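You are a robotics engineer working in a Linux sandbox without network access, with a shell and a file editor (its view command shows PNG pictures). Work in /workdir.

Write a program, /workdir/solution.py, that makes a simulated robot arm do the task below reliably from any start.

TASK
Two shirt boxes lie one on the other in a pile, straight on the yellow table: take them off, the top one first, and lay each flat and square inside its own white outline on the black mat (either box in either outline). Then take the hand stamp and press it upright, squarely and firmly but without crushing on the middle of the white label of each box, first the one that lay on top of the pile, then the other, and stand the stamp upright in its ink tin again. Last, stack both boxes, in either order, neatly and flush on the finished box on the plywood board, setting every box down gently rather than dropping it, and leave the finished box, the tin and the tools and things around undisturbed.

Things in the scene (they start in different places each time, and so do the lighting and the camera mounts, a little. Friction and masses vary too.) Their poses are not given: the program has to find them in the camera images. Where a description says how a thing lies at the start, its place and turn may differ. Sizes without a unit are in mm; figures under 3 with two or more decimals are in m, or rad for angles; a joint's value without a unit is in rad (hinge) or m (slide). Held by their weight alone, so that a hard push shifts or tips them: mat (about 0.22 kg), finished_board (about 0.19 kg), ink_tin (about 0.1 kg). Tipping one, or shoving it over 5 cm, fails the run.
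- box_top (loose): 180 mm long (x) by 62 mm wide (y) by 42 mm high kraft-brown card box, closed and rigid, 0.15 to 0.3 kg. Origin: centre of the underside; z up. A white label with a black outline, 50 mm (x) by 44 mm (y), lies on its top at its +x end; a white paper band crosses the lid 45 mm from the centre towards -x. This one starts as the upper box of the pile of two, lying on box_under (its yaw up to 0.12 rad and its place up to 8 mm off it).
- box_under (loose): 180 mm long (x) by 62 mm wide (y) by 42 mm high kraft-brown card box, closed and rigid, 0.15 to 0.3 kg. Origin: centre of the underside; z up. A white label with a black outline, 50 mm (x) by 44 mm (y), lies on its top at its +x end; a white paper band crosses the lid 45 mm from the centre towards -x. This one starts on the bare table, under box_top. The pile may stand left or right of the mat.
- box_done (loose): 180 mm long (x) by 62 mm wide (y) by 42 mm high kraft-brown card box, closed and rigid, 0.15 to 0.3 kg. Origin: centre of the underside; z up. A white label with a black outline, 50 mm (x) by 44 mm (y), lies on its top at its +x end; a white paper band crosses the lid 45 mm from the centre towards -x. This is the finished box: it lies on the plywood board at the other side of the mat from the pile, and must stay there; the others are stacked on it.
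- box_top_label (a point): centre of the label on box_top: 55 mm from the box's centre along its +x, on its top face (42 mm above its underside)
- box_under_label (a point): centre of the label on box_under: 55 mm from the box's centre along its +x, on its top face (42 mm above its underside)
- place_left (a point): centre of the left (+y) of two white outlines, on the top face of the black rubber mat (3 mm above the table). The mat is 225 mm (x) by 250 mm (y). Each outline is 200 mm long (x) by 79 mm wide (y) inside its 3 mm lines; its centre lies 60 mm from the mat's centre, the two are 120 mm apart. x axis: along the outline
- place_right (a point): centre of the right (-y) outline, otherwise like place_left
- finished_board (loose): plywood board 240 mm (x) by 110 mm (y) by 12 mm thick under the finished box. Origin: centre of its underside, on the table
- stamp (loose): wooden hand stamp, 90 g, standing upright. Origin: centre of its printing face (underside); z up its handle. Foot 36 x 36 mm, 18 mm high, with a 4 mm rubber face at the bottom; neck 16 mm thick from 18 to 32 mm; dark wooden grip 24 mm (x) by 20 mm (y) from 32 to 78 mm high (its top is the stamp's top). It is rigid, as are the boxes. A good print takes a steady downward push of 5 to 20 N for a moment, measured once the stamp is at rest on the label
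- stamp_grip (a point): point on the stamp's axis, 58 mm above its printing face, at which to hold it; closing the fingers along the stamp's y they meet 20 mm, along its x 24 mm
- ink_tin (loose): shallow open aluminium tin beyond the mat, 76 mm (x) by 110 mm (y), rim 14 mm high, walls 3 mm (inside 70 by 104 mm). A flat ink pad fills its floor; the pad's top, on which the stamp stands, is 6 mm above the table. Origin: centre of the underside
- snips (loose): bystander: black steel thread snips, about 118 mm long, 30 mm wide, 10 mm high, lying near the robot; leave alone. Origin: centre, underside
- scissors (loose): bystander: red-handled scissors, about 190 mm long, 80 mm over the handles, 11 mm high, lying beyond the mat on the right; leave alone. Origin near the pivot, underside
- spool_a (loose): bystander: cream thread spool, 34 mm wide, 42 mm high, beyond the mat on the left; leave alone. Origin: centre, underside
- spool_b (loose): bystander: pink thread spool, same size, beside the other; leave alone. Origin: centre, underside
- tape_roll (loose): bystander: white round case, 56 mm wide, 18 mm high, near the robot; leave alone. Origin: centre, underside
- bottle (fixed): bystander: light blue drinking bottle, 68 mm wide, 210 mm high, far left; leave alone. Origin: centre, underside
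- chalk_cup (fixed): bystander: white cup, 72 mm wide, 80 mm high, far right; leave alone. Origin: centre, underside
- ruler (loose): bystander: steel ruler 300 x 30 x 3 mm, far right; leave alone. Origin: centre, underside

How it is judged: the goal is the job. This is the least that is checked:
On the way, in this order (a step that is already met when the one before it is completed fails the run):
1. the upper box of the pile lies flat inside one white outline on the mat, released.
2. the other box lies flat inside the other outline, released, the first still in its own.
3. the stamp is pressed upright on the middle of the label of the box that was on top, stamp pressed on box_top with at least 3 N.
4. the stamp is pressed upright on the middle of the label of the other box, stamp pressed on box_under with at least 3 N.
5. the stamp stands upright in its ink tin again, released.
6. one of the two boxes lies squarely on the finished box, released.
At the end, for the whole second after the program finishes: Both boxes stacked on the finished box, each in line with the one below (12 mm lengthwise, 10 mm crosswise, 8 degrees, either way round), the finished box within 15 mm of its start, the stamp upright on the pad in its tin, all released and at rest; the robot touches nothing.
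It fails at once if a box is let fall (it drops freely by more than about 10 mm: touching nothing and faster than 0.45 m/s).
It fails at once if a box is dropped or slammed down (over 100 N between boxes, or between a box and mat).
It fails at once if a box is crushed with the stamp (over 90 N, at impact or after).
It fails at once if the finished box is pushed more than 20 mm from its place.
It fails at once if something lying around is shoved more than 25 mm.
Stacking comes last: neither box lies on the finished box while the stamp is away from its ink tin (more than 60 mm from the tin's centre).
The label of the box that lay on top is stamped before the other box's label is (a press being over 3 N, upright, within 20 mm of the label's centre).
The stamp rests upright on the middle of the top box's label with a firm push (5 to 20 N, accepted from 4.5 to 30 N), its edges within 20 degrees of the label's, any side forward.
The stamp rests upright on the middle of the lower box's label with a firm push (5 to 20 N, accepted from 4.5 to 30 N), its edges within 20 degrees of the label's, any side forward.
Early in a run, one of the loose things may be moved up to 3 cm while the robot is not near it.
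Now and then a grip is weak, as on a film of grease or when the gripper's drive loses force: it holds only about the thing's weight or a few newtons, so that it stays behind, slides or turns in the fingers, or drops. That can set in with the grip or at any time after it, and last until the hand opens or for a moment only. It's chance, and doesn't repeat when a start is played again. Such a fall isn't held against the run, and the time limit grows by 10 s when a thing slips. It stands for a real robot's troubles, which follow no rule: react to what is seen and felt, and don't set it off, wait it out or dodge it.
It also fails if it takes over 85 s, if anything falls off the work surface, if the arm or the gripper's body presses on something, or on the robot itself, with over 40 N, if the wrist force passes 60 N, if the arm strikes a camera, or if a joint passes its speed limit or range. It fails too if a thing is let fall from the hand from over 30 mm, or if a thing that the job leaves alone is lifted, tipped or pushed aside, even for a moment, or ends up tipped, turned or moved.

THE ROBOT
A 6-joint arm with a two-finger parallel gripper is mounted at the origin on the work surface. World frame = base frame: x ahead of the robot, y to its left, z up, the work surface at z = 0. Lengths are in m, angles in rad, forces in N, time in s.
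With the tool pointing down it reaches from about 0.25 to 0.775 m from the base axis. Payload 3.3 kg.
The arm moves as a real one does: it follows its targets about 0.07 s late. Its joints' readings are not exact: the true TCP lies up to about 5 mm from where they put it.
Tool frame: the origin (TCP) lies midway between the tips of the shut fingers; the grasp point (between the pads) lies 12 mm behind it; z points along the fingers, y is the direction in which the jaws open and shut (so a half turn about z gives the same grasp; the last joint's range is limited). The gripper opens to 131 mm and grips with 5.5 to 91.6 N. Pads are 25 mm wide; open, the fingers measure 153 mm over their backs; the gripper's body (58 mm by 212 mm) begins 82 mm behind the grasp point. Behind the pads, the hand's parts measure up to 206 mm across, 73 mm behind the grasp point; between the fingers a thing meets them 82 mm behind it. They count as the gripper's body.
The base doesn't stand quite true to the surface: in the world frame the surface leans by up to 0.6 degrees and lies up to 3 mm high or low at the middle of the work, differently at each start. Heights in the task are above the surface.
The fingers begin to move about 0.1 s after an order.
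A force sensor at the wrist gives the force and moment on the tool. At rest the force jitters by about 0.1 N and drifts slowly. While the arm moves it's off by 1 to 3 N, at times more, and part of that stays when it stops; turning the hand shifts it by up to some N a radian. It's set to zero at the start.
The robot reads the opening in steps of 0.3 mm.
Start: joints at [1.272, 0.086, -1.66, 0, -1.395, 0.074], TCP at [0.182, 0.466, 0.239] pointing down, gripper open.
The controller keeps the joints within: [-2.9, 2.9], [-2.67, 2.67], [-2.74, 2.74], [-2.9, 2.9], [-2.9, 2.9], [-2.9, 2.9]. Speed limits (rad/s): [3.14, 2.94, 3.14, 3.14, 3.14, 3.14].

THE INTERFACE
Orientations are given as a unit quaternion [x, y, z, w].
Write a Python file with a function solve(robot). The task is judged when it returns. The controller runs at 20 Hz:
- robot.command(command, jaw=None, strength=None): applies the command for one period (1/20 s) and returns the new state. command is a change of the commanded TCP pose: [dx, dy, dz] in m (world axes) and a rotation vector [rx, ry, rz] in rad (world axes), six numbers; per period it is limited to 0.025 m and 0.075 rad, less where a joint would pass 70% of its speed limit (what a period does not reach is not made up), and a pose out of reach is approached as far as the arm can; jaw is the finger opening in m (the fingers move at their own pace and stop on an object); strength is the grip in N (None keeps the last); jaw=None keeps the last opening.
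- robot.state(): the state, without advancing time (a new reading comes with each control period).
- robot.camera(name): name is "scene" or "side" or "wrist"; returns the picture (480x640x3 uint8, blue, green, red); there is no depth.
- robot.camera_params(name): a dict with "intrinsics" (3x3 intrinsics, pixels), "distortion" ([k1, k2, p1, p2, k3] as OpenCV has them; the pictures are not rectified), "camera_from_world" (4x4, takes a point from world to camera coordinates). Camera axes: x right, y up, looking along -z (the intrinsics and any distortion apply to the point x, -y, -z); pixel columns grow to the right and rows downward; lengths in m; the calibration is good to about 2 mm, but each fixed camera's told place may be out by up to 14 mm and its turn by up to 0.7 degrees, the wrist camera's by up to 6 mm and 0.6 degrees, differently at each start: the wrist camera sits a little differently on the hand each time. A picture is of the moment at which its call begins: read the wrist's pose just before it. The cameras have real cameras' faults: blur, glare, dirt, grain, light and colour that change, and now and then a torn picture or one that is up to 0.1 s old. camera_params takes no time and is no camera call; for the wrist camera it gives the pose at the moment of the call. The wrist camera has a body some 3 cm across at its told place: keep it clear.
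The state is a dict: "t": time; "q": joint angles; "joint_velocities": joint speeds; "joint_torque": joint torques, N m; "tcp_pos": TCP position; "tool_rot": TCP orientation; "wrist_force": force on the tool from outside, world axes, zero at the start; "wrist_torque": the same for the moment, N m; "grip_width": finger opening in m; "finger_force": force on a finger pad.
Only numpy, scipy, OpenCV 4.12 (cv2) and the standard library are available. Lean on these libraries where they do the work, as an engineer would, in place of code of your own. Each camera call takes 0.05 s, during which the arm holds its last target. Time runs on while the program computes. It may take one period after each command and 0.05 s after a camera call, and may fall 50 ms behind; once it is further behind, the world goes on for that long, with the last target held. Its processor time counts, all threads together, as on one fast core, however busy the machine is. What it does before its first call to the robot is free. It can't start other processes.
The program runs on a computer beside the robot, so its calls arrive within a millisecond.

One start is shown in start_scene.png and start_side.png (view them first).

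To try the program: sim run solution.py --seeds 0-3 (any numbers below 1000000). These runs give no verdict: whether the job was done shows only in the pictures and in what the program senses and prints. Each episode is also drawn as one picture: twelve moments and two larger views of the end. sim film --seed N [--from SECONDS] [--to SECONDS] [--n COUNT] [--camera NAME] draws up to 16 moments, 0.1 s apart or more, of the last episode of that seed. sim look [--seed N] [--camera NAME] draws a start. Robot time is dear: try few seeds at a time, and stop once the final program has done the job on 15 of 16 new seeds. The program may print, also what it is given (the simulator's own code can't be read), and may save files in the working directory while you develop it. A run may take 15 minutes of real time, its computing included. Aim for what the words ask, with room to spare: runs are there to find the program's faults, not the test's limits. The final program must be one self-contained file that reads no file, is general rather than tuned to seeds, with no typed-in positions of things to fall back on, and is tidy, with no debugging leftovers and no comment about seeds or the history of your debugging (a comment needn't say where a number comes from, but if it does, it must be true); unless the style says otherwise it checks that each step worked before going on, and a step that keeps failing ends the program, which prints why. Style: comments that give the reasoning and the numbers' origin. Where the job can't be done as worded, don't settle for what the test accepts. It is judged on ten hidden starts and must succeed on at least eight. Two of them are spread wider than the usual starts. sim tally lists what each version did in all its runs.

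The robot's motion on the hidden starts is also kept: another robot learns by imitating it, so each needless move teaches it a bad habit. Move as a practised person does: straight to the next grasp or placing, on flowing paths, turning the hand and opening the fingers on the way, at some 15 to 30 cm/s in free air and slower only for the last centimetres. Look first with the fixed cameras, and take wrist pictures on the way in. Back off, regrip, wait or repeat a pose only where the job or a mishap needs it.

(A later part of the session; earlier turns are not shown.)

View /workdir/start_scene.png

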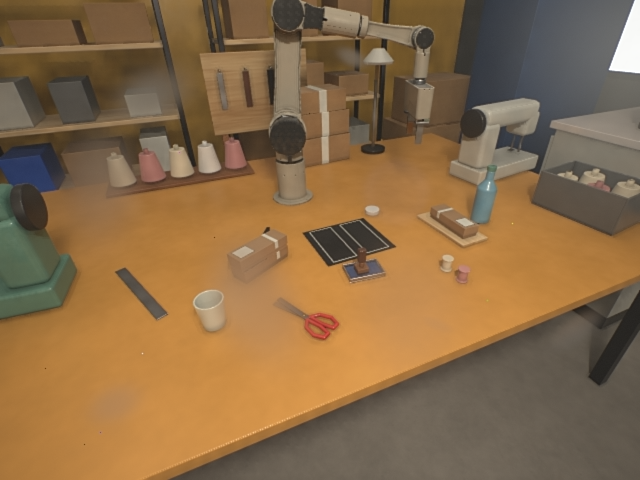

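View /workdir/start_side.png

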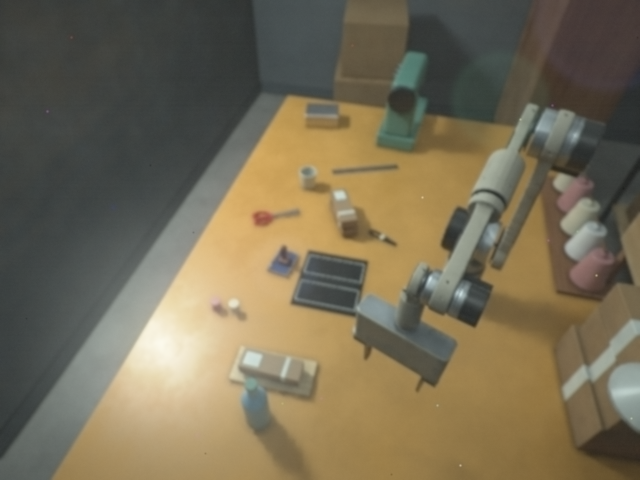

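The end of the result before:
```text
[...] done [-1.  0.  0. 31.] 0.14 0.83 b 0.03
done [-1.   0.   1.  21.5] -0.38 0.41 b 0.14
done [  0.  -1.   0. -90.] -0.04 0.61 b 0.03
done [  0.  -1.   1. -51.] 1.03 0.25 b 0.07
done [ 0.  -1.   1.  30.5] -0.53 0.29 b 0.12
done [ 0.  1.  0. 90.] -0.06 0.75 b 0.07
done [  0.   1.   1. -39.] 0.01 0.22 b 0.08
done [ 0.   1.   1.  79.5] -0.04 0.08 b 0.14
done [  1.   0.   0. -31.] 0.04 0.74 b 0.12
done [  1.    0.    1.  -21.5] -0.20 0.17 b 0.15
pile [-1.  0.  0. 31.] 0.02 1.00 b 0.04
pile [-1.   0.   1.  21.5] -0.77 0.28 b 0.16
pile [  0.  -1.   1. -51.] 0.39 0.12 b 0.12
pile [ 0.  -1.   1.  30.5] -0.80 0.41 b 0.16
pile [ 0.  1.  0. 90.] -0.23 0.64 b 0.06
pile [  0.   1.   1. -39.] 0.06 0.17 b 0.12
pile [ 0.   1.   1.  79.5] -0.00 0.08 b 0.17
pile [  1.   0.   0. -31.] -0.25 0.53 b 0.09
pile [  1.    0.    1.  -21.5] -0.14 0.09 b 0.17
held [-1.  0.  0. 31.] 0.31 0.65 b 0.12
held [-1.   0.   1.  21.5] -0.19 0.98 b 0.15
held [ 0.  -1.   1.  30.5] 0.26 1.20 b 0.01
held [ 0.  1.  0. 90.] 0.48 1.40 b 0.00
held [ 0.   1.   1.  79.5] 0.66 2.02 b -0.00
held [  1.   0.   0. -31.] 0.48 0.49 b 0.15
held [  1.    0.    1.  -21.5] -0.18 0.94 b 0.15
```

```bash
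cd /workdir/dev; cat > t4.py <<'E'
exec(open('t3.py').read().split("res={}")[0])
rows=[]
for shape,P,ks,cell,n in((STAMP,[.633,.074,.008,.09],(9,10,12,14,16,17,36),.002,64),(DONE,[.605,.327,.015,-.29],(2,3,5,7,9,10,12),.005,64)):
    a=[];b=[]
    for k in ks:
        v,H=view(k); axis=(np.arange(n)-n//2)*cell
        plane=np.dstack([*np.meshgrid(axis,axis),np.full((n,n),shape.level)])+P[:3]
        c,m=v.sample(v.project(plane)); a.append(c*(.5+.5*m[...,None]))
        t,m=draw(shape,frame(*P),np.linalg.inv(v.T)[:3,3],cell,n); b.append((np.exp(t)-12)*(.5+.5*m[...,None]))
    rows+=[np.hstack(a),np.hstack(b)]
cv2.imwrite('a.png',cv2.resize(np.vstack(rows),None,fx=4,fy=4,interpolation=0))
E
python3 t4.py
```

View /workdir/dev/a.png

```text
[ 2.4  3.7 -4. ] 0.8243243243243243
[ 2.2  3.2 -4.3] 0.8783783783783784
[ 1.9  2.9 -3.3] 0.9324324324324325
[ 1.9  2.8 -3.4] 0.9054054054054054
[ 2.7  2.6 -8.4] 0.7837837837837838
[ 2.2  2.5 -5.6] 0.7027027027027027
[ 2.3  3.3 -4.5] 0.8783783783783784
[ WARN:0@1.989] global loadsave.cpp:1063 imwrite_ Unsupported depth image for selected encoder is fallbacked to CV_8U.
```

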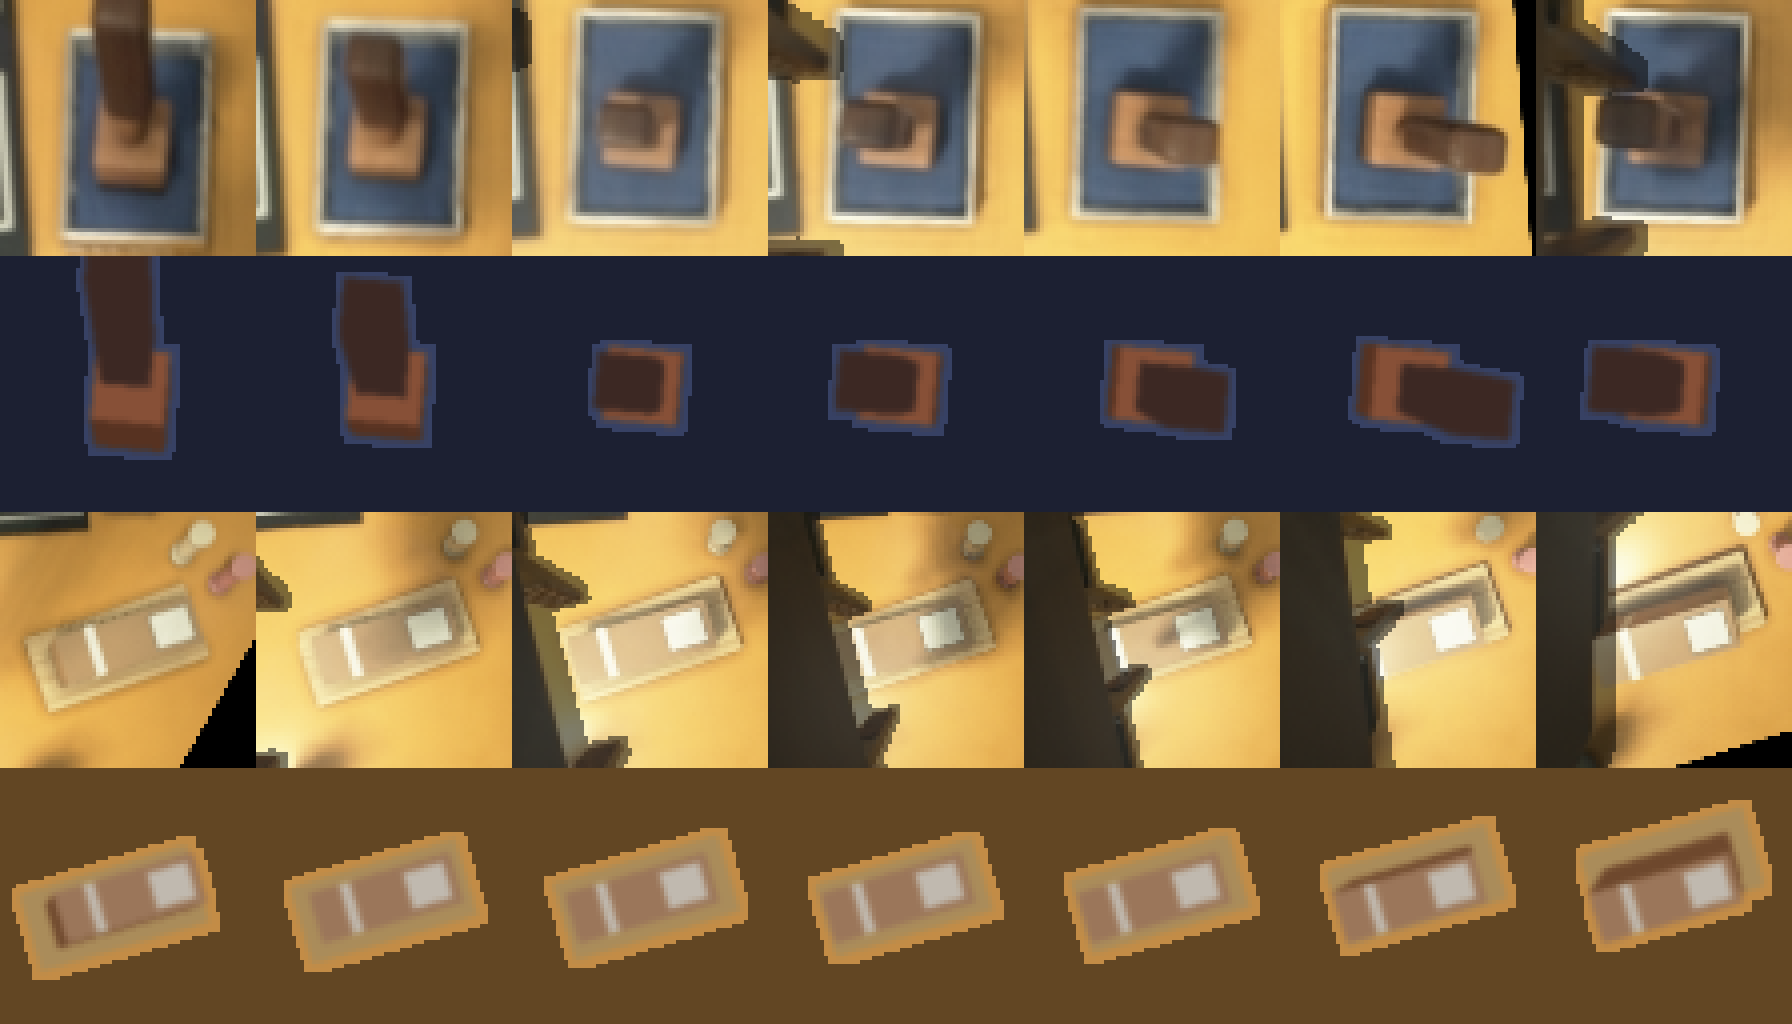

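```bash
cd /workdir; cat > solution.py <<'E'
"""Lay two shirt boxes out on the mat, stamp their labels, and stack them on the finished box."""
from collections import deque

import cv2
import numpy as np
from scipy import fft, ndimage
from scipy.optimize import least_squares
from scipy.spatial.transform import Rotation

cv2.setNumThreads(1)

PERIOD = .05
TRAVEL_SPEED, LIFT_SPEED, SINK_SPEED, TURN_SPEED = .28, .2, .15, 1.1
BOX_CREEP, STAMP_CREEP = .007, .005
CLEARANCE = .018
CLUTTER = .042
ATTEMPTS = 4


class Failure(Exception):
    """A step keeps failing."""


class Mishap(Exception):
    """A step went wrong and can be tried again."""


# ---------------------------------------------------------------- geometry

def frame(x=0., y=0., z=0., yaw=0., pitch=0., roll=0.):
    T = np.eye(4)
    T[:3, :3] = Rotation.from_euler("ZYX", [yaw, pitch, roll]).as_matrix()
    T[:3, 3] = x, y, z
    return T


def coords(T):
    return np.r_[T[:3, 3], Rotation.from_matrix(T[:3, :3]).as_euler("ZYX")]


def between(A, B):
    """Pose B as seen from pose A."""
    return np.linalg.inv(A) @ B


def apply(T, points):
    return points @ T[:3, :3].T + T[:3, 3]


def wrap(angle, period=2 * np.pi):
    return (angle + period / 2) % period - period / 2


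def facing(pose, yaw, period):
    """The pose, turned about its z by the multiple of `period` that comes nearest to `yaw`."""
    return pose @ frame(yaw=period * round(wrap(yaw - coords(pose)[3]) / period))


def block(length, width, z0, z1, x=0., y=0.):
    """Corners of a cuboid, the top face first."""
    return np.array([(x + i * length / 2, y + j * width / 2, z) for z in (z1, z0)
                     for i, j in ((1, 1), (-1, 1), (-1, -1), (1, -1))])


def drum(diameter, z0, z1):
    """Corners of a twelve-sided stand-in for a cylinder, the top face first."""
    return np.array([(diameter / 2 * np.cos(a), diameter / 2 * np.sin(a), z) for z in (z1, z0)
                     for a in np.arange(12) * np.pi / 6])


# ---------------------------------------------------------------- what things look like

def tone(*bgr):
    return np.log(np.array(bgr, np.float32) + 12)


TABLE, KRAFT, KRAFT_SIDE = tone(70, 140, 195), tone(90, 118, 155), tone(45, 72, 110)
WHITE, BLACK, INK = tone(175, 185, 192), tone(42, 42, 45), tone(100, 70, 55)
PLY, WOOD, DARK_WOOD = tone(90, 140, 170), tone(65, 95, 145), tone(45, 52, 72)
CHINA, SKY = tone(110, 135, 150), tone(135, 125, 85)
ANY, BRIGHTER, REDDER, LINE = range(4)


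def edge(a, b, kind, spacing, weight=1.):
    a, b = np.array(a, float), np.array(b, float)
    length = np.linalg.norm(b - a)
    return np.array([[*p, *(b - a) / length, kind, weight]
                     for p in np.linspace(a, b, round(length / spacing) + 2)[1:-1]])


def rim(length, width, z, kind, spacing, weight=1., x=0., y=0.):
    c = block(length, width, z, z, x, y)[:4]
    return np.vstack([edge(c[i - 1], c[i], kind, spacing, weight) for i in range(4)])


class Shape:
    def __init__(self, parts, edges=None, level=0., cell=.005, ground=TABLE, radius=None):
        self.parts, self.edges, self.level, self.cell, self.ground = parts, edges, level, cell, ground
        self.radius = radius or np.linalg.norm(parts[0][0][0, :2]) + .03


BOX_PARTS = [(block(.18, .062, 0, .042), KRAFT, KRAFT_SIDE),
             (block(.048, .042, .042, .042, x=.055), WHITE, WHITE),
             (block(.012, .062, .042, .042, x=-.045), WHITE, WHITE)]
BOX_EDGES = np.vstack([rim(.18, .062, .042, ANY, .007, .4), rim(.048, .042, .042, BRIGHTER, .004, x=.055),
                       edge((-.0385, -.031, .042), (-.0385, .031, .042), BRIGHTER, .004),
                       edge((-.0515, .031, .042), (-.0515, -.031, .042), BRIGHTER, .004)])
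BOX = Shape(BOX_PARTS, BOX_EDGES, .042)
PILE = Shape([(block(.18, .062, -.042, .042), KRAFT, KRAFT_SIDE)] + BOX_PARTS[1:], BOX_EDGES, .042)
ON_BOARD = Shape([(block(.24, .11, -.012, 0), PLY, PLY)] + BOX_PARTS, BOX_EDGES, .042)
MAT = Shape([(block(.225, .25, 0, 0), BLACK, BLACK)]
            + [(block(length, width, 0, 0, y=y), colour, colour) for y in (-.06, .06)
               for length, width, colour in ((.204, .083, WHITE), (.198, .077, BLACK))],
            np.vstack([rim(.203, .082, 0, LINE, .008, y=y) for y in (-.06, .06)]))
TIN = Shape([(block(.076, .11, 0, .014), WHITE, KRAFT), (block(.068, .102, .014, .014), INK, INK)],
            rim(.073, .107, .014, LINE, .005), .014, .004)
STAMP = Shape([(block(.035, .035, 0, .018), WOOD, WOOD - .4), (block(.02, .018, .032, .078), DARK_WOOD, DARK_WOOD)],
              rim(.036, .036, .018, REDDER, .003), .018, .002, INK)
CUP = Shape([(drum(.072, 0, .08), CHINA, CHINA)], level=.04, radius=.16)
BOTTLE = Shape([(drum(.068, 0, .15), SKY, SKY)], level=.06, radius=.25)


def finger_edges(opening):
    edges = []
    for side in (1, -1):
        y = side * opening / 2
        edges += [edge((-.0125, y, .002), (.0125, y, .002), ANY, .002),
                  edge((-.0125, y, .002), (-.0125, y, .022), ANY, .002),
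                  edge((.0125, y + side * .004, .002), (.0125, y + side * .0085, .062), ANY, .004)]
    return np.vstack(edges)


def held_stamp_edges(length):
    return np.vstack([rim(.036, .036, .018, ANY, .002)[np.r_[0:28, 62:72]],
                      edge((-length / 2, .007, .077), (-length / 2, -.007, .077), ANY, .0015),
                      edge((length / 2, -.007, .033), (length / 2, .007, .033), ANY, .0015)])


HAND_BODY = block(.058, .212, .094, .15)


# ---------------------------------------------------------------- finding things in pictures

class View:
    def __init__(self, params, image=None):
        self.K, self.distortion = params["intrinsics"], params["distortion"]
        self.T = np.diag([1., -1, -1, 1]) @ params["camera_from_world"]
        self.image = None if image is None else cv2.GaussianBlur(image, (3, 3), .6).astype(np.float32)
        self.clear = np.ones((480, 640), np.uint8)

    def project(self, points):
        p = apply(self.T, points)
        n = p[..., :2] / np.maximum(p[..., 2:], .01)
        if self.distortion.any():
            r2 = (n * n).sum(-1, keepdims=True)
            n = n * (1 + r2 * (self.distortion[0] + r2 * self.distortion[1]))
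        return n * self.K.diagonal()[:2] + self.K[:2, 2]

    def behind(self, *solids):
        """A copy of the view in which whatever these convex solids cover counts as unseen."""
        view = object.__new__(View)
        vars(view).update(vars(self), clear=self.clear.copy())
        for corners in solids:
            hull = cv2.convexHull(self.project(corners).round().astype(np.int32))
            cv2.fillConvexPoly(view.clear, hull, 0)
            cv2.polylines(view.clear, [hull], True, 0, 4)
        return view

    def colours(self, pixels):
        return cv2.remap(self.image, pixels.astype(np.float32), None, cv2.INTER_LINEAR)

    def sees(self, pixels):
        return cv2.remap(self.clear, pixels.astype(np.float32), None, cv2.INTER_NEAREST)

    def share(self, shape, pose):
        """The share of a thing's edges that is in sight."""
        return self.sees(self.project(apply(pose, shape.edges[None, :, :3]))).mean()


def template(shape, pose, eye, cell, n):
    level = pose[2, 3] + shape.level
    canvas = np.empty((2 * n, 2 * n, 3), np.float32)
    canvas[:] = shape.ground
    mask = np.zeros((2 * n, 2 * n), np.uint8)
    for index, (corners, top, side) in enumerate(shape.parts):
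        p = apply(pose, corners)
        p = eye[:2] + (p[:, :2] - eye[:2]) * (eye[2] - level) / (eye[2] - p[:, 2:])
        p = (((p - pose[:2, 3]) * 2 / cell + n + .5) * 16).astype(np.int32)
        hull = cv2.convexHull(p)
        cv2.fillConvexPoly(canvas, hull, side.tolist(), shift=4)
        cv2.fillConvexPoly(canvas, p[:len(p) // 2], top.tolist(), shift=4)
        cv2.fillConvexPoly(mask, hull, 1, shift=4)
        if index == 0:
            cv2.polylines(mask, [hull], True, 1, 9, shift=4)
    canvas = cv2.resize(canvas, (n, n), interpolation=cv2.INTER_AREA)
    return cv2.GaussianBlur(canvas, (3, 3), .7), np.ascontiguousarray(mask[::2, ::2])


def search(views, shape, centre, reach, yaws, cell=None):
    cell = cell or shape.cell
    window = np.arange(-int(reach / cell), int(reach / cell) + 1)
    n = 2 * fft.next_fast_len(int((reach + shape.radius) / cell) + 1, real=True)
    axis = (np.arange(n) - n // 2) * cell
    plane = np.dstack([*np.meshgrid(axis, axis), np.full((n, n), shape.level)]) + centre

    def spectra(colours, mask):
        c = (colours - np.float32(cv2.mean(colours, mask)[:3])).transpose(2, 0, 1) * mask
        return fft.rfft2(np.concatenate([mask[None], (c * c).sum(0)[None], c]))

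    pictures = []
    for view in views:
        pixels = view.project(plane)
        pictures.append((spectra(np.log(view.colours(pixels) + 12), view.sees(pixels)),
                         np.linalg.inv(view.T)[:3, 3]))
    best = -1., None
    for yaw in yaws:
        pose, total = frame(*centre, yaw), 0.
        for P, eye in pictures:
            colours, mask = template(shape, pose, eye, cell, n)
            T = spectra(colours, mask).conj()
            sums = fft.irfft2(np.concatenate([P * T[0], T[1:] * P[0], (P[2:] * T[2:]).sum(0)[None]]))
            sums = sums[:, window[:, None], window]
            count, pp, p, tt, t, pt = np.maximum(sums[0], 1), sums[1], sums[2:5], sums[5], sums[6:9], sums[9]
            spread = (pp - (p * p).sum(0) / count + .003 * count) * (tt - (t * t).sum(0) / count + .003 * count)
            score = (pt - (p * t).sum(0) / count) / np.sqrt(np.maximum(spread, 1e-6))
            score *= np.minimum(1, count / (.4 * mask.sum()))
            if len(views) > 1:
                score = .1 * score + .9 * ndimage.maximum_filter(score, 3)
            total += score / len(views)
        row, col = np.unravel_index(total.argmax(), total.shape)
        if total[row, col] > best[0]:
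            best = total[row, col], frame(*(centre + [window[col] * cell, window[row] * cell, 0]), yaw)
    return best


def fit(view, edges, pose, freedom, spans=(5, 3, 2)):
    freedom = np.array(freedom, float)
    axes = np.diag(freedom)[freedom > 0]
    u = np.zeros(len(axes))
    for span in spans:
        T = pose @ frame(*u @ axes)
        pixels = view.project(apply(T, edges[:, :3]))
        along = view.project(apply(T, edges[:, :3] + .001 * edges[:, 3:6])) - pixels
        normal = along[:, ::-1] * [1, -1] / np.linalg.norm(along, axis=1, keepdims=True)
        steps = np.arange(-span - 2, span + 2.1, .5)
        across = pixels[:, None] + steps[:, None] * normal[:, None]
        seen = view.sees(across[:, 4:-4]).all(1)
        if seen.sum() < 15:
            return 0., pose
        profile, pixels, normal, e = view.colours(across[seen]), pixels[seen], normal[seen], edges[seen]
        profile /= profile.mean(1, keepdims=True) + 12
        slope = 2 * ndimage.gaussian_filter1d(profile, 1., axis=1, order=1)
        ridge = -8 * ndimage.gaussian_filter1d(profile.mean(2), 2.2, axis=1, order=2)
        response = np.choose(e[:, 6:7].astype(int),
                             [np.sqrt((slope ** 2).mean(2)), slope.mean(2), slope[..., 2], ridge])
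        k = 4 + (response * np.exp(-.5 * (steps / span) ** 2))[:, 4:-4].argmax(1)
        before, peak, after = (response[np.arange(len(k)), k + j] for j in (-1, 0, 1))
        vertex = np.clip((after - before) / np.maximum(2 * (2 * peak - before - after), 1e-6), -1, 1)
        found = pixels + (steps[k] + .5 * vertex)[:, None] * normal
        weight = e[:, 7] * np.clip(peak / .06, 0, 1)

        def miss(v):
            return ((view.project(apply(pose @ frame(*v @ axes), e[:, :3])) - found) * normal).sum(1)

        now = miss(u)
        J = np.column_stack([(miss(u + d) - now) / 1e-3 for d in 1e-3 * np.eye(len(u))])
        A, b = np.vstack([J * weight[:, None], .3 * np.eye(len(u))]), np.r_[(J @ u - now) * weight, 0 * u]
        u = least_squares(lambda v: A @ v - b, u, lambda v: A, loss="cauchy", f_scale=span / 5,
                          x_scale="jac", max_nfev=12).x
    return np.average((abs(miss(u)) < .9) & (peak > .02), weights=e[:, 7]), pose @ frame(*u @ axes)


def best(results):
    return max(results, key=lambda result: result[0])


class Thing:
    def __init__(self, name, shape, pose, period=2 * np.pi):
        self.name, self.shape, self.pose, self.period = name, shape, pose, period
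        self.sightings = deque(maxlen=3)
        self.tilted = False

    def put(self, pose):
        self.pose = pose
        self.sightings = deque([pose], maxlen=3)

    def note(self, pose):
        """Take in a sighting; says whether an earlier one bears it out."""
        self.sightings.append(pose)
        offsets = np.array([coords(between(pose, other)) for other in self.sightings])
        offsets[:, 3] = wrap(offsets[:, 3], self.period)
        offsets = offsets[(abs(offsets) < [.004, .004, .005, .1, .1, .1]).all(1)]
        if len(offsets) > 1 or len(self.sightings) == 1:
            self.pose = pose @ frame(*np.median(np.vstack([offsets, np.zeros(6)]), axis=0))
        return len(offsets) > 1

    def solids(self):
        return [apply(self.pose, corners) for corners, _, _ in self.shape.parts if np.ptp(corners[:, 2])]


# ---------------------------------------------------------------- moving

class Arm:
    WINDOW = np.hanning(19)[1:-1] / np.hanning(19).sum()

    def __init__(self, robot):
        self.robot = robot
        self.state = robot.state()
        self.sent = coords(self.hand)
        self.jaw, self.strength = None, None
        self.owed = 0
        self.loads = deque([0.], maxlen=6)
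        self.halt()

    @property
    def hand(self):
        T = np.eye(4)
        T[:3, :3] = Rotation.from_quat(self.state["tool_rot"]).as_matrix() * [1, -1, -1]
        T[:3, 3] = self.state["tcp_pos"]
        return T

    @property
    def opening(self):
        return self.state["grip_width"]

    @property
    def load(self):
        return self.state["wrist_force"][2]

    @property
    def speed(self):
        return np.linalg.norm(self.trail[-1][:3] - self.trail[0][:3]) / (len(self.trail) - 1) / PERIOD * 2

    @property
    def idle(self):
        return not self.route and abs(self.lead - self.sent).max() < 1e-5

    def halt(self):
        self.route, self.lead = [], self.sent.copy()
        self.trail = deque([self.lead] * len(self.WINDOW), maxlen=len(self.WINDOW))

    def advance(self, time):
        while self.route and time > 0:
            point, speed = self.route[0]
            gap = point - self.lead
            azimuth = np.arctan2(point[1], point[0]) - np.arctan2(self.lead[1], self.lead[0])
            needed = max(np.linalg.norm(gap[:3]) / speed, np.linalg.norm(gap[3:]) / TURN_SPEED,
                         abs(gap[3] - azimuth) / 1.6, 1e-9)
            self.lead = self.lead + gap * min(1, time / needed)
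            if needed <= time:
                self.route.pop(0)
            time -= needed
        self.trail.append(self.lead)

    def step(self, extra=0):
        for _ in range(2 + extra + self.owed):
            self.advance(PERIOD / 2)
        self.owed = 0
        gap = self.WINDOW @ np.array(self.trail) - self.sent
        x, y = self.sent[:2]
        wrist_turn = gap[3] - (x * gap[1] - y * gap[0]) / (x * x + y * y)
        gap /= max(1, np.linalg.norm(gap[:3]) / .024, np.linalg.norm(gap[3:]) / .072, abs(wrist_turn) / .1)
        turn = frame(*self.sent + gap)[:3, :3] @ frame(*self.sent)[:3, :3].T
        self.sent = self.sent + gap
        self.loads.append(self.load)
        self.state = self.robot.command(np.r_[gap[:3], Rotation.from_matrix(turn).as_rotvec()],
                                        jaw=self.jaw, strength=self.strength)

    def picture(self, name):
        self.step(extra=1)
        hand, params = self.hand, self.robot.camera_params(name)
        self.owed = 1
        return hand, View(params, self.robot.camera(name))


# ---------------------------------------------------------------- the job

class Job:
    def __init__(self, robot):
        self.robot, self.arm = robot, Arm(robot)
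        self.mount = np.eye(4)
        self.levelled = 0
        self.held = self.grip = self.first_grip = None
        self.survey()

    # -- looking

    def survey(self):
        arm = self.arm
        fixed = [View(self.robot.camera_params(name), self.robot.camera(name)) for name in ("scene", "side")]
        wrist = View(self.robot.camera_params("wrist"), self.robot.camera("wrist"))
        hand = arm.hand
        starts = [hand @ frame(x, y) for x in (-.004, 0, .004) for y in (-.004, 0, .004)]
        support, fingers = best(fit(wrist, finger_edges(arm.opening), start, [.004, .004, .004, 0, 0, 0], (4, 2))
                                for start in starts)
        if support < .6:
            raise Mishap("the wrist camera does not show the fingers")
        self.mount = between(hand, fingers)
        wrist = self.corrected(hand, wrist)

        mats = [search([view], MAT, np.array([.5, 0, .003]), .24, np.arange(-.5, .51, .125), .008) for view in fixed]
        mats = [search([view], MAT, pose[:3, 3], .015, coords(pose)[3] + np.array([-.06, 0, .06]), .004)
                for view, (_, pose) in zip(fixed, mats)]
        if min(score for score, _ in mats) < .5:
            raise Mishap("the mat is not to be seen")
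        mat = frame(*np.mean([coords(pose) for _, pose in mats], axis=0))
        for view, (_, pose) in zip(fixed, mats):
            view.T = view.T @ frame(*(pose - mat)[:3, 3])

        sides = {}
        for side in (1, -1):
            centre = np.array([.5, mat[1, 3] + side * .37, .03])
            _, rough = search(fixed, PILE, centre, .25, np.arange(16) * np.pi / 8, .01)
            x, y, _, yaw = coords(rough)[:4]
            yaws = yaw + np.add.outer([0, np.pi], [-.2, 0, .2]).ravel()
            sides[side] = [search(fixed, shape, np.array([x, y, z]), .04, yaws, .006)
                           for shape, z in ((PILE, .042), (ON_BOARD, .012))]
        self.side = max(sides, key=lambda side: sides[side][0][0] + sides[-side][1][0])
        pile, done = sides[self.side][0], sides[-self.side][1]
        tin = search(fixed, TIN, apply(mat, np.array([.19, 0, -.003])), .15, np.arange(-.6, .61, .3), .005)
        if min(pile[0], done[0], tin[0]) < .45:
            raise Mishap("the pile, the finished box or the ink tin is not to be seen")

        self.mat, self.tin = Thing("mat", MAT, mat), Thing("ink tin", TIN, tin[1])
        self.top, self.under = Thing("top box", PILE, pile[1]), Thing("lower box", BOX, pile[1] @ frame(z=-.042))
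        self.done = Thing("finished box", ON_BOARD, done[1])
        self.stamp = Thing("stamp", STAMP, tin[1] @ frame(z=.006), np.pi / 2)
        self.posts = []
        for shape, views, y, discs in ((BOTTLE, fixed + [wrist], .55, ((.034, .17), (.018, .21))),
                                       (CUP, fixed, -.5, ((.036, .08),))):
            score, pose = search(views, shape, np.array([.55, y, 0]), .22, [0], .008)
            score, pose = search(views, shape, pose[:3, 3], .04, [0], .005)
            if score > .35:
                self.posts += [(*pose[:2, 3], *disc) for disc in discs]

    def corrected(self, hand, view):
        view.T = view.T @ hand @ self.mount @ np.linalg.inv(hand)
        return view.behind(apply(hand, HAND_BODY))

    def picture(self):
        hand, view = self.arm.picture("wrist")
        return hand, self.corrected(hand, view)

    def unhidden(self, hand, view, thing):
        """The view without what the fingers, their load and the taller things cover."""
        solids = [apply(hand, block(.025, .011, 0, .094, y=side * (self.arm.opening / 2 + .0055))) for side in (1, -1)]
        if self.held:
            self.held.pose = hand @ self.grip
            solids += self.held.solids()
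        for other in (self.top, self.under, self.stamp):
            if other not in (thing, self.held) and other.pose[2, 3] > thing.pose[2, 3] - .002 and other.sightings:
                solids += other.solids()
        return view.behind(*solids)

    def in_sight(self, thing):
        hand = self.arm.hand
        view = self.unhidden(hand, self.corrected(hand, View(self.robot.camera_params("wrist"))), thing)
        return view.share(thing.shape, thing.pose) > .33

    def sight(self, thing, hand, view):
        """Measure a thing in a wrist picture; says whether its pose is now confirmed."""
        if thing is self.stamp and self.in_tin():
            self.sight(self.tin, hand, view)
            if not thing.sightings:
                thing.pose = self.tin.pose @ frame(z=.006)
            thing.pose[2, 3] = self.tin.pose[2, 3] + .006
        view = self.unhidden(hand, view, thing)
        yaws = np.array([-.1, 0, .1]) if thing.sightings else np.arange(-.3, .31, .1)
        if thing is self.stamp:
            yaws = yaws * 2.3
        elif thing.shape.edges is BOX_EDGES and not thing.sightings:
            yaws = np.r_[yaws, yaws + np.pi]
        reach = .036 if thing is self.stamp else .05
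        score, pose = search([view], thing.shape, thing.pose[:3, 3], reach, coords(thing.pose)[3] + yaws)
        freedom = [.01, .01, .006, .1, 0, 0]
        if thing is self.stamp:
            view, freedom[2] = view.behind(apply(pose, STAMP.parts[1][0])), 0
        elif thing is self.mat:
            freedom[4:] = .02, .02
        elif thing.tilted:
            pose[:3, :3], freedom[4:] = thing.pose[:3, :3], (.1, .1)
        support, pose = fit(view, thing.shape.edges, pose, freedom)
        if score < .3 or support < .55 or view.share(thing.shape, pose) < .3:
            return False
        if thing is self.mat:
            pose = self.level(hand, pose, support > .9 and view.share(MAT, pose) > .55)
        return thing.note(pose)

    def level(self, hand, mat, trusted):
        if trusted:
            self.levelled += 1
            lean = np.cross([0, 0, 1], mat[:3, 2]) / self.levelled
            turn = np.eye(4)
            turn[:3, :3] = Rotation.from_rotvec(lean @ hand[:3, :3]).as_matrix()
            self.mount = self.mount @ turn
            mat = hand @ between(turn, between(hand, mat))
        return frame(*coords(mat)[:4])

    def in_tin(self):
        return (abs(between(self.tin.pose, self.stamp.pose)[:3, 3]) < [.035, .052, .012]).all()

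    def held_edges(self):
        return held_stamp_edges(.024 if self.grip_width < .022 else .02) if self.held is self.stamp else BOX_EDGES

    def check_grip(self, hand, view):
        """Measure how the load lies in the fingers; between flat pads it can only slide and pitch."""
        edges, freedom = self.held_edges(), [.01, 0, .01, 0, .15, 0]
        support, pose = fit(view, edges, hand @ self.grip, freedom)
        change = coords(between(hand @ self.grip, pose))
        if support > .6 and (abs(change) < [.003, 1, .004, 1, .06, 1]).all():
            return
        pivot = .058 if self.held is self.stamp else .025
        starts = [hand @ frame(z=pivot - slide + self.grip[2, 3]) @ frame(pitch=pitch)
                  @ frame(z=-pivot - self.grip[2, 3]) @ self.grip
                  for slide in (0, .01, .02) for pitch in (-.3, -.15, 0, .15, .3)]
        found, other = best(fit(view, edges, start, freedom, (6, 2)) for start in starts)
        if found > support + .1:
            support, pose = found, other
        if support > .6:
            self.grip = between(hand, pose)
            self.slipped = True

    # -- moving

    def obstacles(self):
        """Everything known to stand on the table, as upright cylinders: x, y, radius, top."""
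        discs = list(self.posts)
        for box in (self.top, self.under, self.done):
            if box is not self.held:
                discs += [(x, y, .038, z) for x, y, z in apply(box.pose, np.linspace((-.068, 0, .042), (.068, 0, .042), 4))]
        if self.held is not self.stamp:
            discs.append((*self.stamp.pose[:2, 3], .026 if self.stamp.sightings else .06, self.stamp.pose[2, 3] + .078))
        return np.array(discs)

    @staticmethod
    def gaps(poses, corners, discs):
        """Level distance from a cuboid in the hand's frame to each cylinder, at each pose of the hand."""
        d = discs[None, :, :2] - poses[:, None, :2]
        d = (d[..., 0] + 1j * d[..., 1]) * np.exp(-1j * poses[:, 3:4])
        d = np.dstack([d.real, d.imag])
        return np.linalg.norm(d - np.clip(d, corners.min(0)[:2], corners.max(0)[:2]), axis=2) - discs[:, 2]

    def route_over(self, goal, height):
        """The lowest arch from the lead point to a point at least `height` above the goal."""
        arm = self.arm
        path = np.linspace(arm.lead, goal, 25)
        parts = [block(.025, max(arm.jaw, arm.opening) + .022, 0, .085), block(.058, .212, .085, .15)]
        if self.held:
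            parts.append(apply(self.grip, self.held.shape.parts[0][0]))
        discs = self.obstacles()
        z = np.max([np.where(self.gaps(path, part, discs) < .02, discs[:, 3], CLUTTER).max(1) - part[:, 2].min()
                    for part in parts], axis=0) + CLEARANCE
        z[0], z[-1] = max(z[0], arm.lead[2]), max(z[-1], goal[2] + height)
        path[:, 2] = z
        route, i = [(path[0], LIFT_SPEED)], 0
        while i < len(z) - 1:
            i += 1 + np.argmax((z[i + 1:] - z[i]) / np.arange(1, len(z) - i))
            route.append((path[i], TRAVEL_SPEED))
        return route

    def step(self):
        self.arm.step()
        if self.held and self.arm.opening < self.grip_width - .008:
            raise Mishap(f"the {self.held.name} slipped out of the fingers")

    def approach(self, target, goal_of, height, margin=0., creep=None):
        """Travel to above goal_of() and sink to it, correcting the goal from wrist pictures of the target."""
        arm = self.arm
        sure, sinking, misses = False, False, 0
        looked_at, looked_from = arm.state["t"] - 1, np.inf
        goal = None
        replan = True
        while True:
            if replan:
                old, goal = goal, coords(goal_of())
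                if sinking or old is not None and len(arm.route) <= 2 * sure and np.allclose(arm.lead[:2], old[:2]):
                    sinking = True
                    arm.lead = np.r_[goal[:2], arm.lead[2], goal[3:]]
                    arm.route = []
                else:
                    arm.route = self.route_over(goal, height)
                if sure:
                    slow = goal + [0, 0, margin + (creep or 0) * .2, 0, 0, 0]
                    if arm.route or arm.lead[2] > slow[2] or not creep:
                        arm.route.append((slow, SINK_SPEED))
                    if creep:
                        arm.route.append((goal - [0, 0, .007, 0, 0, 0], creep))
                replan = False
            self.step()
            offset = arm.hand[:3, 3] - goal[:3]
            distance = np.linalg.norm(offset[:2])
            if distance < .015 and sure:
                rest = np.median(arm.loads)
                if arm.load - rest > (1.8 if creep else 5) + 25 * arm.speed:
                    arm.halt()
                    return rest
                if not arm.route and (arm.idle if creep else np.linalg.norm(offset) < .004 or arm.idle):
                    return None
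            last_look = looked_from > .03 >= distance
            if arm.state["t"] - looked_at < .19 or distance > .2:
                continue
            visible = (not sure or last_look) and self.in_sight(target)
            if visible or last_look and self.held or not sure and arm.idle:
                hand, view = self.picture()
                looked_at, looked_from = arm.state["t"], distance
                if self.held:
                    self.check_grip(hand, view)
                if visible:
                    count = target.sightings and target.sightings[-1]
                    confirmed = self.sight(target, hand, view)
                    sure = confirmed or sure and target.sightings[-1] is count
                misses += not sure and arm.idle
                if misses > 3:
                    raise Mishap(f"the {target.name} is not where it was last seen")
                replan = True

    def grasp_pose(self, thing):
        azimuth = np.arctan2(thing.pose[1, 3], thing.pose[0, 3])
        if thing is self.stamp:
            return facing(thing.pose, coords(self.mat.pose)[3], np.pi / 2) @ frame(z=.046)
        if self.heading is None:
            self.heading = azimuth / 3
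        pose = facing(thing.pose, self.heading, np.pi) @ frame(z=.013)
        self.heading = coords(pose)[3]
        tall = np.array([post for post in self.posts if post[3] > pose[2, 3] + .075]).reshape(-1, 4)
        options = [pose @ frame(x) for x in sorted(np.linspace(-.06, .06, 13), key=abs)]
        room = self.gaps(np.array([coords(option) for option in options]), HAND_BODY, tall).min(1, initial=.012)
        return options[room.argmax()]

    def close_on(self, thing):
        arm = self.arm
        arm.jaw, arm.strength = 0., 18.
        for _ in range(20):
            opening = arm.opening
            arm.step()
            if arm.state["finger_force"] > 8 and opening - arm.opening < .0005:
                break
        low, high = (.017, .027) if thing is self.stamp else (.058, .066)
        if not low < arm.opening < high:
            raise Mishap(f"the fingers closed to {arm.opening * 1000:.0f} mm on the {thing.name}")
        self.held, self.grip_width, self.slipped = thing, arm.opening, False
        thing.shape = STAMP if thing is self.stamp else BOX
        hand, view = self.picture()
        if thing is self.stamp:
            thing.pose = facing(thing.pose, coords(hand)[3], np.pi / 2)
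        x, _, z, yaw, pitch, _ = coords(between(hand, thing.pose))
        self.grip = frame(x, 0, z, np.pi * round(yaw / np.pi), pitch)
        support, pose = fit(view, self.held_edges(), hand @ self.grip, [.003, .002, 0, .01 * (thing is not self.stamp), 0, 0])
        if support > .6:
            self.grip = between(hand, pose)

    def pick(self, thing):
        self.arm.jaw = .06 if thing is self.stamp else .092
        self.heading = None
        if self.approach(thing, lambda: self.grasp_pose(thing), .075 if thing is not self.stamp else .06) is not None:
            raise Mishap(f"the fingers met something on the way down to the {thing.name}")
        self.close_on(thing)

    def touch_down(self, target, offset, creep):
        period = np.pi / 2 if self.held is self.stamp else np.pi

        def goal():
            place = target.pose @ offset
            heading = coords(self.mat.pose)[3] + coords(self.grip)[3]
            return facing(place, heading, period) @ np.linalg.inv(self.grip)

        return self.approach(target, goal, CLEARANCE, .003, creep)

    def release(self):
        arm, thing = self.arm, self.held
        arm.jaw = self.grip_width + .03
        thing.put(frame(*coords(arm.hand @ self.grip)[:4]))
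        thing.tilted = False
        self.held = None
        for _ in range(10):
            arm.step()
            if arm.opening > self.grip_width + .003:
                break
        return self.picture()

    def lay(self, box, target, offset):
        self.pick(box)
        self.touch_down(target, offset, BOX_CREEP)
        hand, view = self.release()
        support, pose = fit(view, BOX_EDGES, box.pose, [.005, .005, 0, .05, 0, 0])
        if support > .6:
            box.put(pose)
        error = coords(between(facing(target.pose @ offset, coords(box.pose)[3], np.pi), box.pose))
        if (abs(error[:4]) > [.006, .005, .006, .035]).any():
            raise Mishap(f"the {box.name} does not lie true")

    def press(self, box):
        arm = self.arm
        if not self.held:
            self.pick(self.stamp)
        rest = self.touch_down(box, frame(.055, 0, .042), STAMP_CREEP)
        if rest is None:
            raise Mishap("the stamp met no label")
        start, steady = arm.sent[2], 0
        for _ in range(60):
            self.step()
            push = arm.load - rest
            steady = steady + 1 if 7 < push < 19 else 0
            if steady >= 12:
                return
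            if not steady:
                arm.sent[2] += .00012 * np.sign(12 - push)
            if start - arm.hand[2, 3] > .004:
                break
        raise Mishap("the stamp slides in the fingers")

    def put_stamp_back(self):
        if not self.held:
            self.pick(self.stamp)
        self.touch_down(self.tin, frame(z=.006), BOX_CREEP)
        self.release()

    def withdraw(self):
        arm = self.arm
        arm.route = [(arm.lead + [0, 0, .06, 0, 0, 0], LIFT_SPEED)]
        while not arm.idle:
            arm.step()

    def run(self):
        far, near = frame(y=-.06 * self.side), frame(y=.06 * self.side)
        self.lay(self.top, self.mat, far)
        self.lay(self.under, self.mat, near)
        self.press(self.top)
        self.press(self.under)
        self.put_stamp_back()
        self.lay(self.top, self.done, frame(z=.042))
        self.lay(self.under, self.top, frame(z=.042))
        self.withdraw()


def solve(robot):
    try:
        Job(robot).run()
    except (Failure, Mishap) as why:
        print("Stopped:", why)
E
cat > dev/epi.py <<'E'

# ======== dev logging
import pickle, time, os, traceback
np.set_printoptions(precision=1, suppress=True, linewidth=200)
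_L = dict(states=[], pics=[], ev=[])
_R = [None]
def _show(T): c = coords(T); return np.r_[c[:3]*1000, np.degrees(c[3:])]
def _log(*a): _L['ev'].append('%.2f ' % _R[0].state()['t'] + ' '.join(('%.2f' % x if isinstance(x, (float, np.floating)) else str(x)) for x in a))
class _Rob:
    def __init__(s, r): s.r = r
    def state(s): return s.r.state()
    def camera_params(s, n): return s.r.camera_params(n)
    def camera(s, n):
        st, p = s.r.state(), s.r.camera_params(n); im = s.r.camera(n); _L['pics'].append((n, st, p, im)); _log('PIC', len(_L['pics'])-1, n); return im
    def command(s, c, jaw=None, strength=None):
        st = s.r.command(c, jaw=jaw, strength=strength); _L['states'].append((np.array(c), jaw, st)); return st
_fit, _search = fit, search
_last = {}
def fit(*a, **k):
    r = _fit(*a, **k); _last['fit'] = r; return r
def search(*a, **k):
    r = _search(*a, **k); _last['search'] = r; return r
def _hook(name, post=None, pre=None):
    f = getattr(Job, name, None)
    if f is None: return
    def g(self, *a, **k):
        if pre: pre(self, *a)
        try: r = f(self, *a, **k)
        except Mishap as e:
            _log('MISHAP in', name, e); raise
        if post: post(self, r, *a)
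        return r
    setattr(Job, name, g)
_hook('survey', lambda s, r: _log('survey', *[f'\n    {t.name} {_show(t.pose)[:4]}' for t in (s.mat, s.top, s.done, s.tin)], '\n', np.array(s.posts)*1000, _show(s.mount)))
_hook('sight', lambda s, r, t, h, v: _log('  sight', t.name, r, 'score', _last['search'][0], 'sup', _last['fit'][0], _show(_last['fit'][1]), '->', _show(t.pose)[:4], 'hand', _show(h)[:4]))
_hook('check_grip', lambda s, r, h, v: _log('  grip sup', _last['fit'][0], _show(between(h, _last['fit'][1])), 'using', _show(s.grip)))
_hook('close_on', lambda s, r, t: _log('CLOSED', t.name, s.arm.opening*1000, 'sup', _last['fit'][0], _show(s.grip), 'expected', _show(between(s.arm.hand, t.pose))))
_hook('touch_down', lambda s, r, t, o, *a: _log('TOUCH', s.held.name, 'on', t.name, None if r is None else s.arm.load - r, 'rel', _show(between(t.pose @ o, s.arm.hand @ s.grip))))
_hook('lay', lambda s, r, b, t, o: _log('LAID', b.name, 'sup', _last['fit'][0], _show(between(t.pose @ o, b.pose))))
_hook('press', lambda s, r, b: _log('PRESSED', b.name))
_hook('find', lambda s, r, t, *a: _log('FOUND', t.name, _show(t.pose)))
_solve = solve
def solve(robot):
    _R[0] = robot
    try: _solve(_Rob(robot))
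    except Exception: print(traceback.format_exc())
    finally:
        fn = '/workdir/dev/runs/%d' % (time.time_ns() % 10**13)
        pickle.dump(_L, open(fn + '.pkl', 'wb')); open(fn + '.txt', 'w').write('\n'.join(_L['ev']) + '\n')
        print('\n'.join(e for e in _L['ev'] if any(k in e for k in ('MISHAP', 'TOUCH', 'LAID', 'FOUND', 'PRESSED'))))
        print('LOG', fn)
E
cat > dev/go.sh <<'E'
#!/bin/bash
cd /workdir; mkdir -p dev/runs; cat solution.py dev/epi.py $2 > dev/logged.py
sim run dev/logged.py --seeds $1 > dev/out.txt 2>&1
python3 - <<'P'
import re,os
s=None
for l in open('/workdir/dev/out.txt'):
    m=re.match(r'seed (\d+):',l)
    if m: s=m[1]
    m=re.search(r'LOG (\S+)',l)
    if m:
        for e in('.pkl','.txt'): os.replace(m[1]+e,f'/workdir/dev/runs/r{s}{e}')
    else: print(l,end='')
P
E
chmod +x dev/go.sh
cat > dev/t5.py <<'E'
import sys,pickle,time,glob; sys.path.insert(0,'/workdir')
import solution as S, numpy as np
np.set_printoptions(precision=0,suppress=True,linewidth=200)
class Rob:
    def __init__(s,d): s.d=d
    def state(s): return s.d['s']
    def camera(s,n): return s.d[n][0]
    def camera_params(s,n): return s.d[n][1]
sc=[]; f=S.search
def g(*a,**k):
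    r=f(*a,**k); sc.append(r[0]); return r
S.search=g
def starts():
    for i in range(12): yield i,pickle.load(open(f'/workdir/dev/s{i}.pkl','rb'))
    for fn in sorted(glob.glob('/workdir/dev/runs/r*.pkl')):
        n=int(fn.split('/r')[-1][:-4])
        if n<12: continue
        P=pickle.load(open(fn,'rb'))['pics']; d={p[0]:(p[3],p[2]) for p in P[:3]}; d['s']=P[0][1]; yield n,d
for i,d in starts():
    sc.clear(); t=time.process_time()
    try: j=S.Job(Rob(d))
    except Exception as e: print(i,repr(e),np.round(np.array(sc)*100)); continue
    sh=lambda T:np.r_[T[:2,3]*1000,np.degrees(S.coords(T)[3])]
    print(i,'%.2f'%(time.process_time()-t),*[sh(t.pose) for t in(j.mat,j.top,j.done,j.tin)],np.array(j.posts)[1:,:2].ravel()*1000,np.array(sc)*100)
E
python3 dev/t5.py
```

```text
0 0.55 [436.  46.  -4.] [ 442. -398.  -11.] [590. 346. -23.] [621.  84.   0.] [ 459.  561.  641. -417.] [75. 82. 65. 75. 68. 60. 73. 73. 70. 48. 67. 53. 52. 49. 46.]
1 0.66 [486.  36.   4.] [ 364. -308.   79.] [588. 252. -23.] [671.  18.   0.] [ 433.  585.  665. -484.] [81. 84. 84. 76. 64. 53. 74. 76. 86. 51. 64. 50. 50. 43. 41.]
2 0.80 [ 510. -112.   -3.] [ 446. -380.   11.] [392. 234.   0.] [700. -43.   0.] [ 510.  545.  689. -468.] [79. 83. 82. 75. 50. 43. 64. 67. 75. 51. 66. 51. 47. 53. 49.]
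3 0.51 [430.  -8.   2.] [ 530. -322.  158.] [458. 388. -11.] [630. -32.   0.] [ 462.  563.  689. -474.] [80. 86. 76. 73. 53. 34. 66. 60. 66. 43. 67. 41. 40. 47. 40.]
4 0.50 [470.   8.  -3.] [ 456. -260. -135.] [498. 444.  22.] [650.  37.   0.] [422. 638.] [75. 84. 73. 77. 68. 58. 76. 74. 81. 47. 68. 49. 55. 28. 25.]
5 0.48 [522.   8.  -3.] [ 386.  392. -135.] [ 424. -364.  -45.] [697.  57.   0.] [ 438.  550.  662. -508.] [78. 84. 73. 76. 73. 82. 50. 54. 43. 69. 60. 53. 56. 49. 48.]
6 0.50 [436. 104.  -3.] [434. 468.  22.] [ 590. -288.   22.] [631.  43.   0.] [475. 590.] [83. 87. 78. 79. 70. 77. 49. 72. 57. 66. 71. 59. 59. 31. 27.]
7 0.48 [414. -46.  -3.] [ 472. -370.  -56.] [534. 270.  22.] [599. -47.   0.] [ 413.  628.  702. -444.] [80. 86. 78. 78. 66. 48. 81. 61. 67. 42. 67. 47. 50. 52. 47.]
8 0.58 [502. -98.   3.] [374. 286. -34.] [ 468. -388.  -34.] [ 692. -137.  -17.] [502. 598.] [72. 89. 75. 79. 77. 85. 52. 77. 72. 62. 64. 51. 49. 25. 21.]
9 Mishap('the pile, the finished box or the ink tin is not to be seen') [79. 84. 82. 78. 81. 84. 53. 48. 41. 44. 64.]
10 0.54 [460.  -4.  -3.] [ 582. -242.  -23.] [538. 388.   0.] [635. -25.   0.] [ 510.  574.  630. -436.] [82. 85. 83. 78. 66. 56. 70. 78. 86. 52. 60. 55. 51. 43. 42.]
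11 0.51 [520.  86.  -4.] [ 630.  330. -135.] [ 544. -390.  -34.] [715.  94.   0.] [409. 528.] [78. 82. 82. 75. 79. 86. 51. 68. 69. 68. 64. 59. 57. 27. 24.]
```

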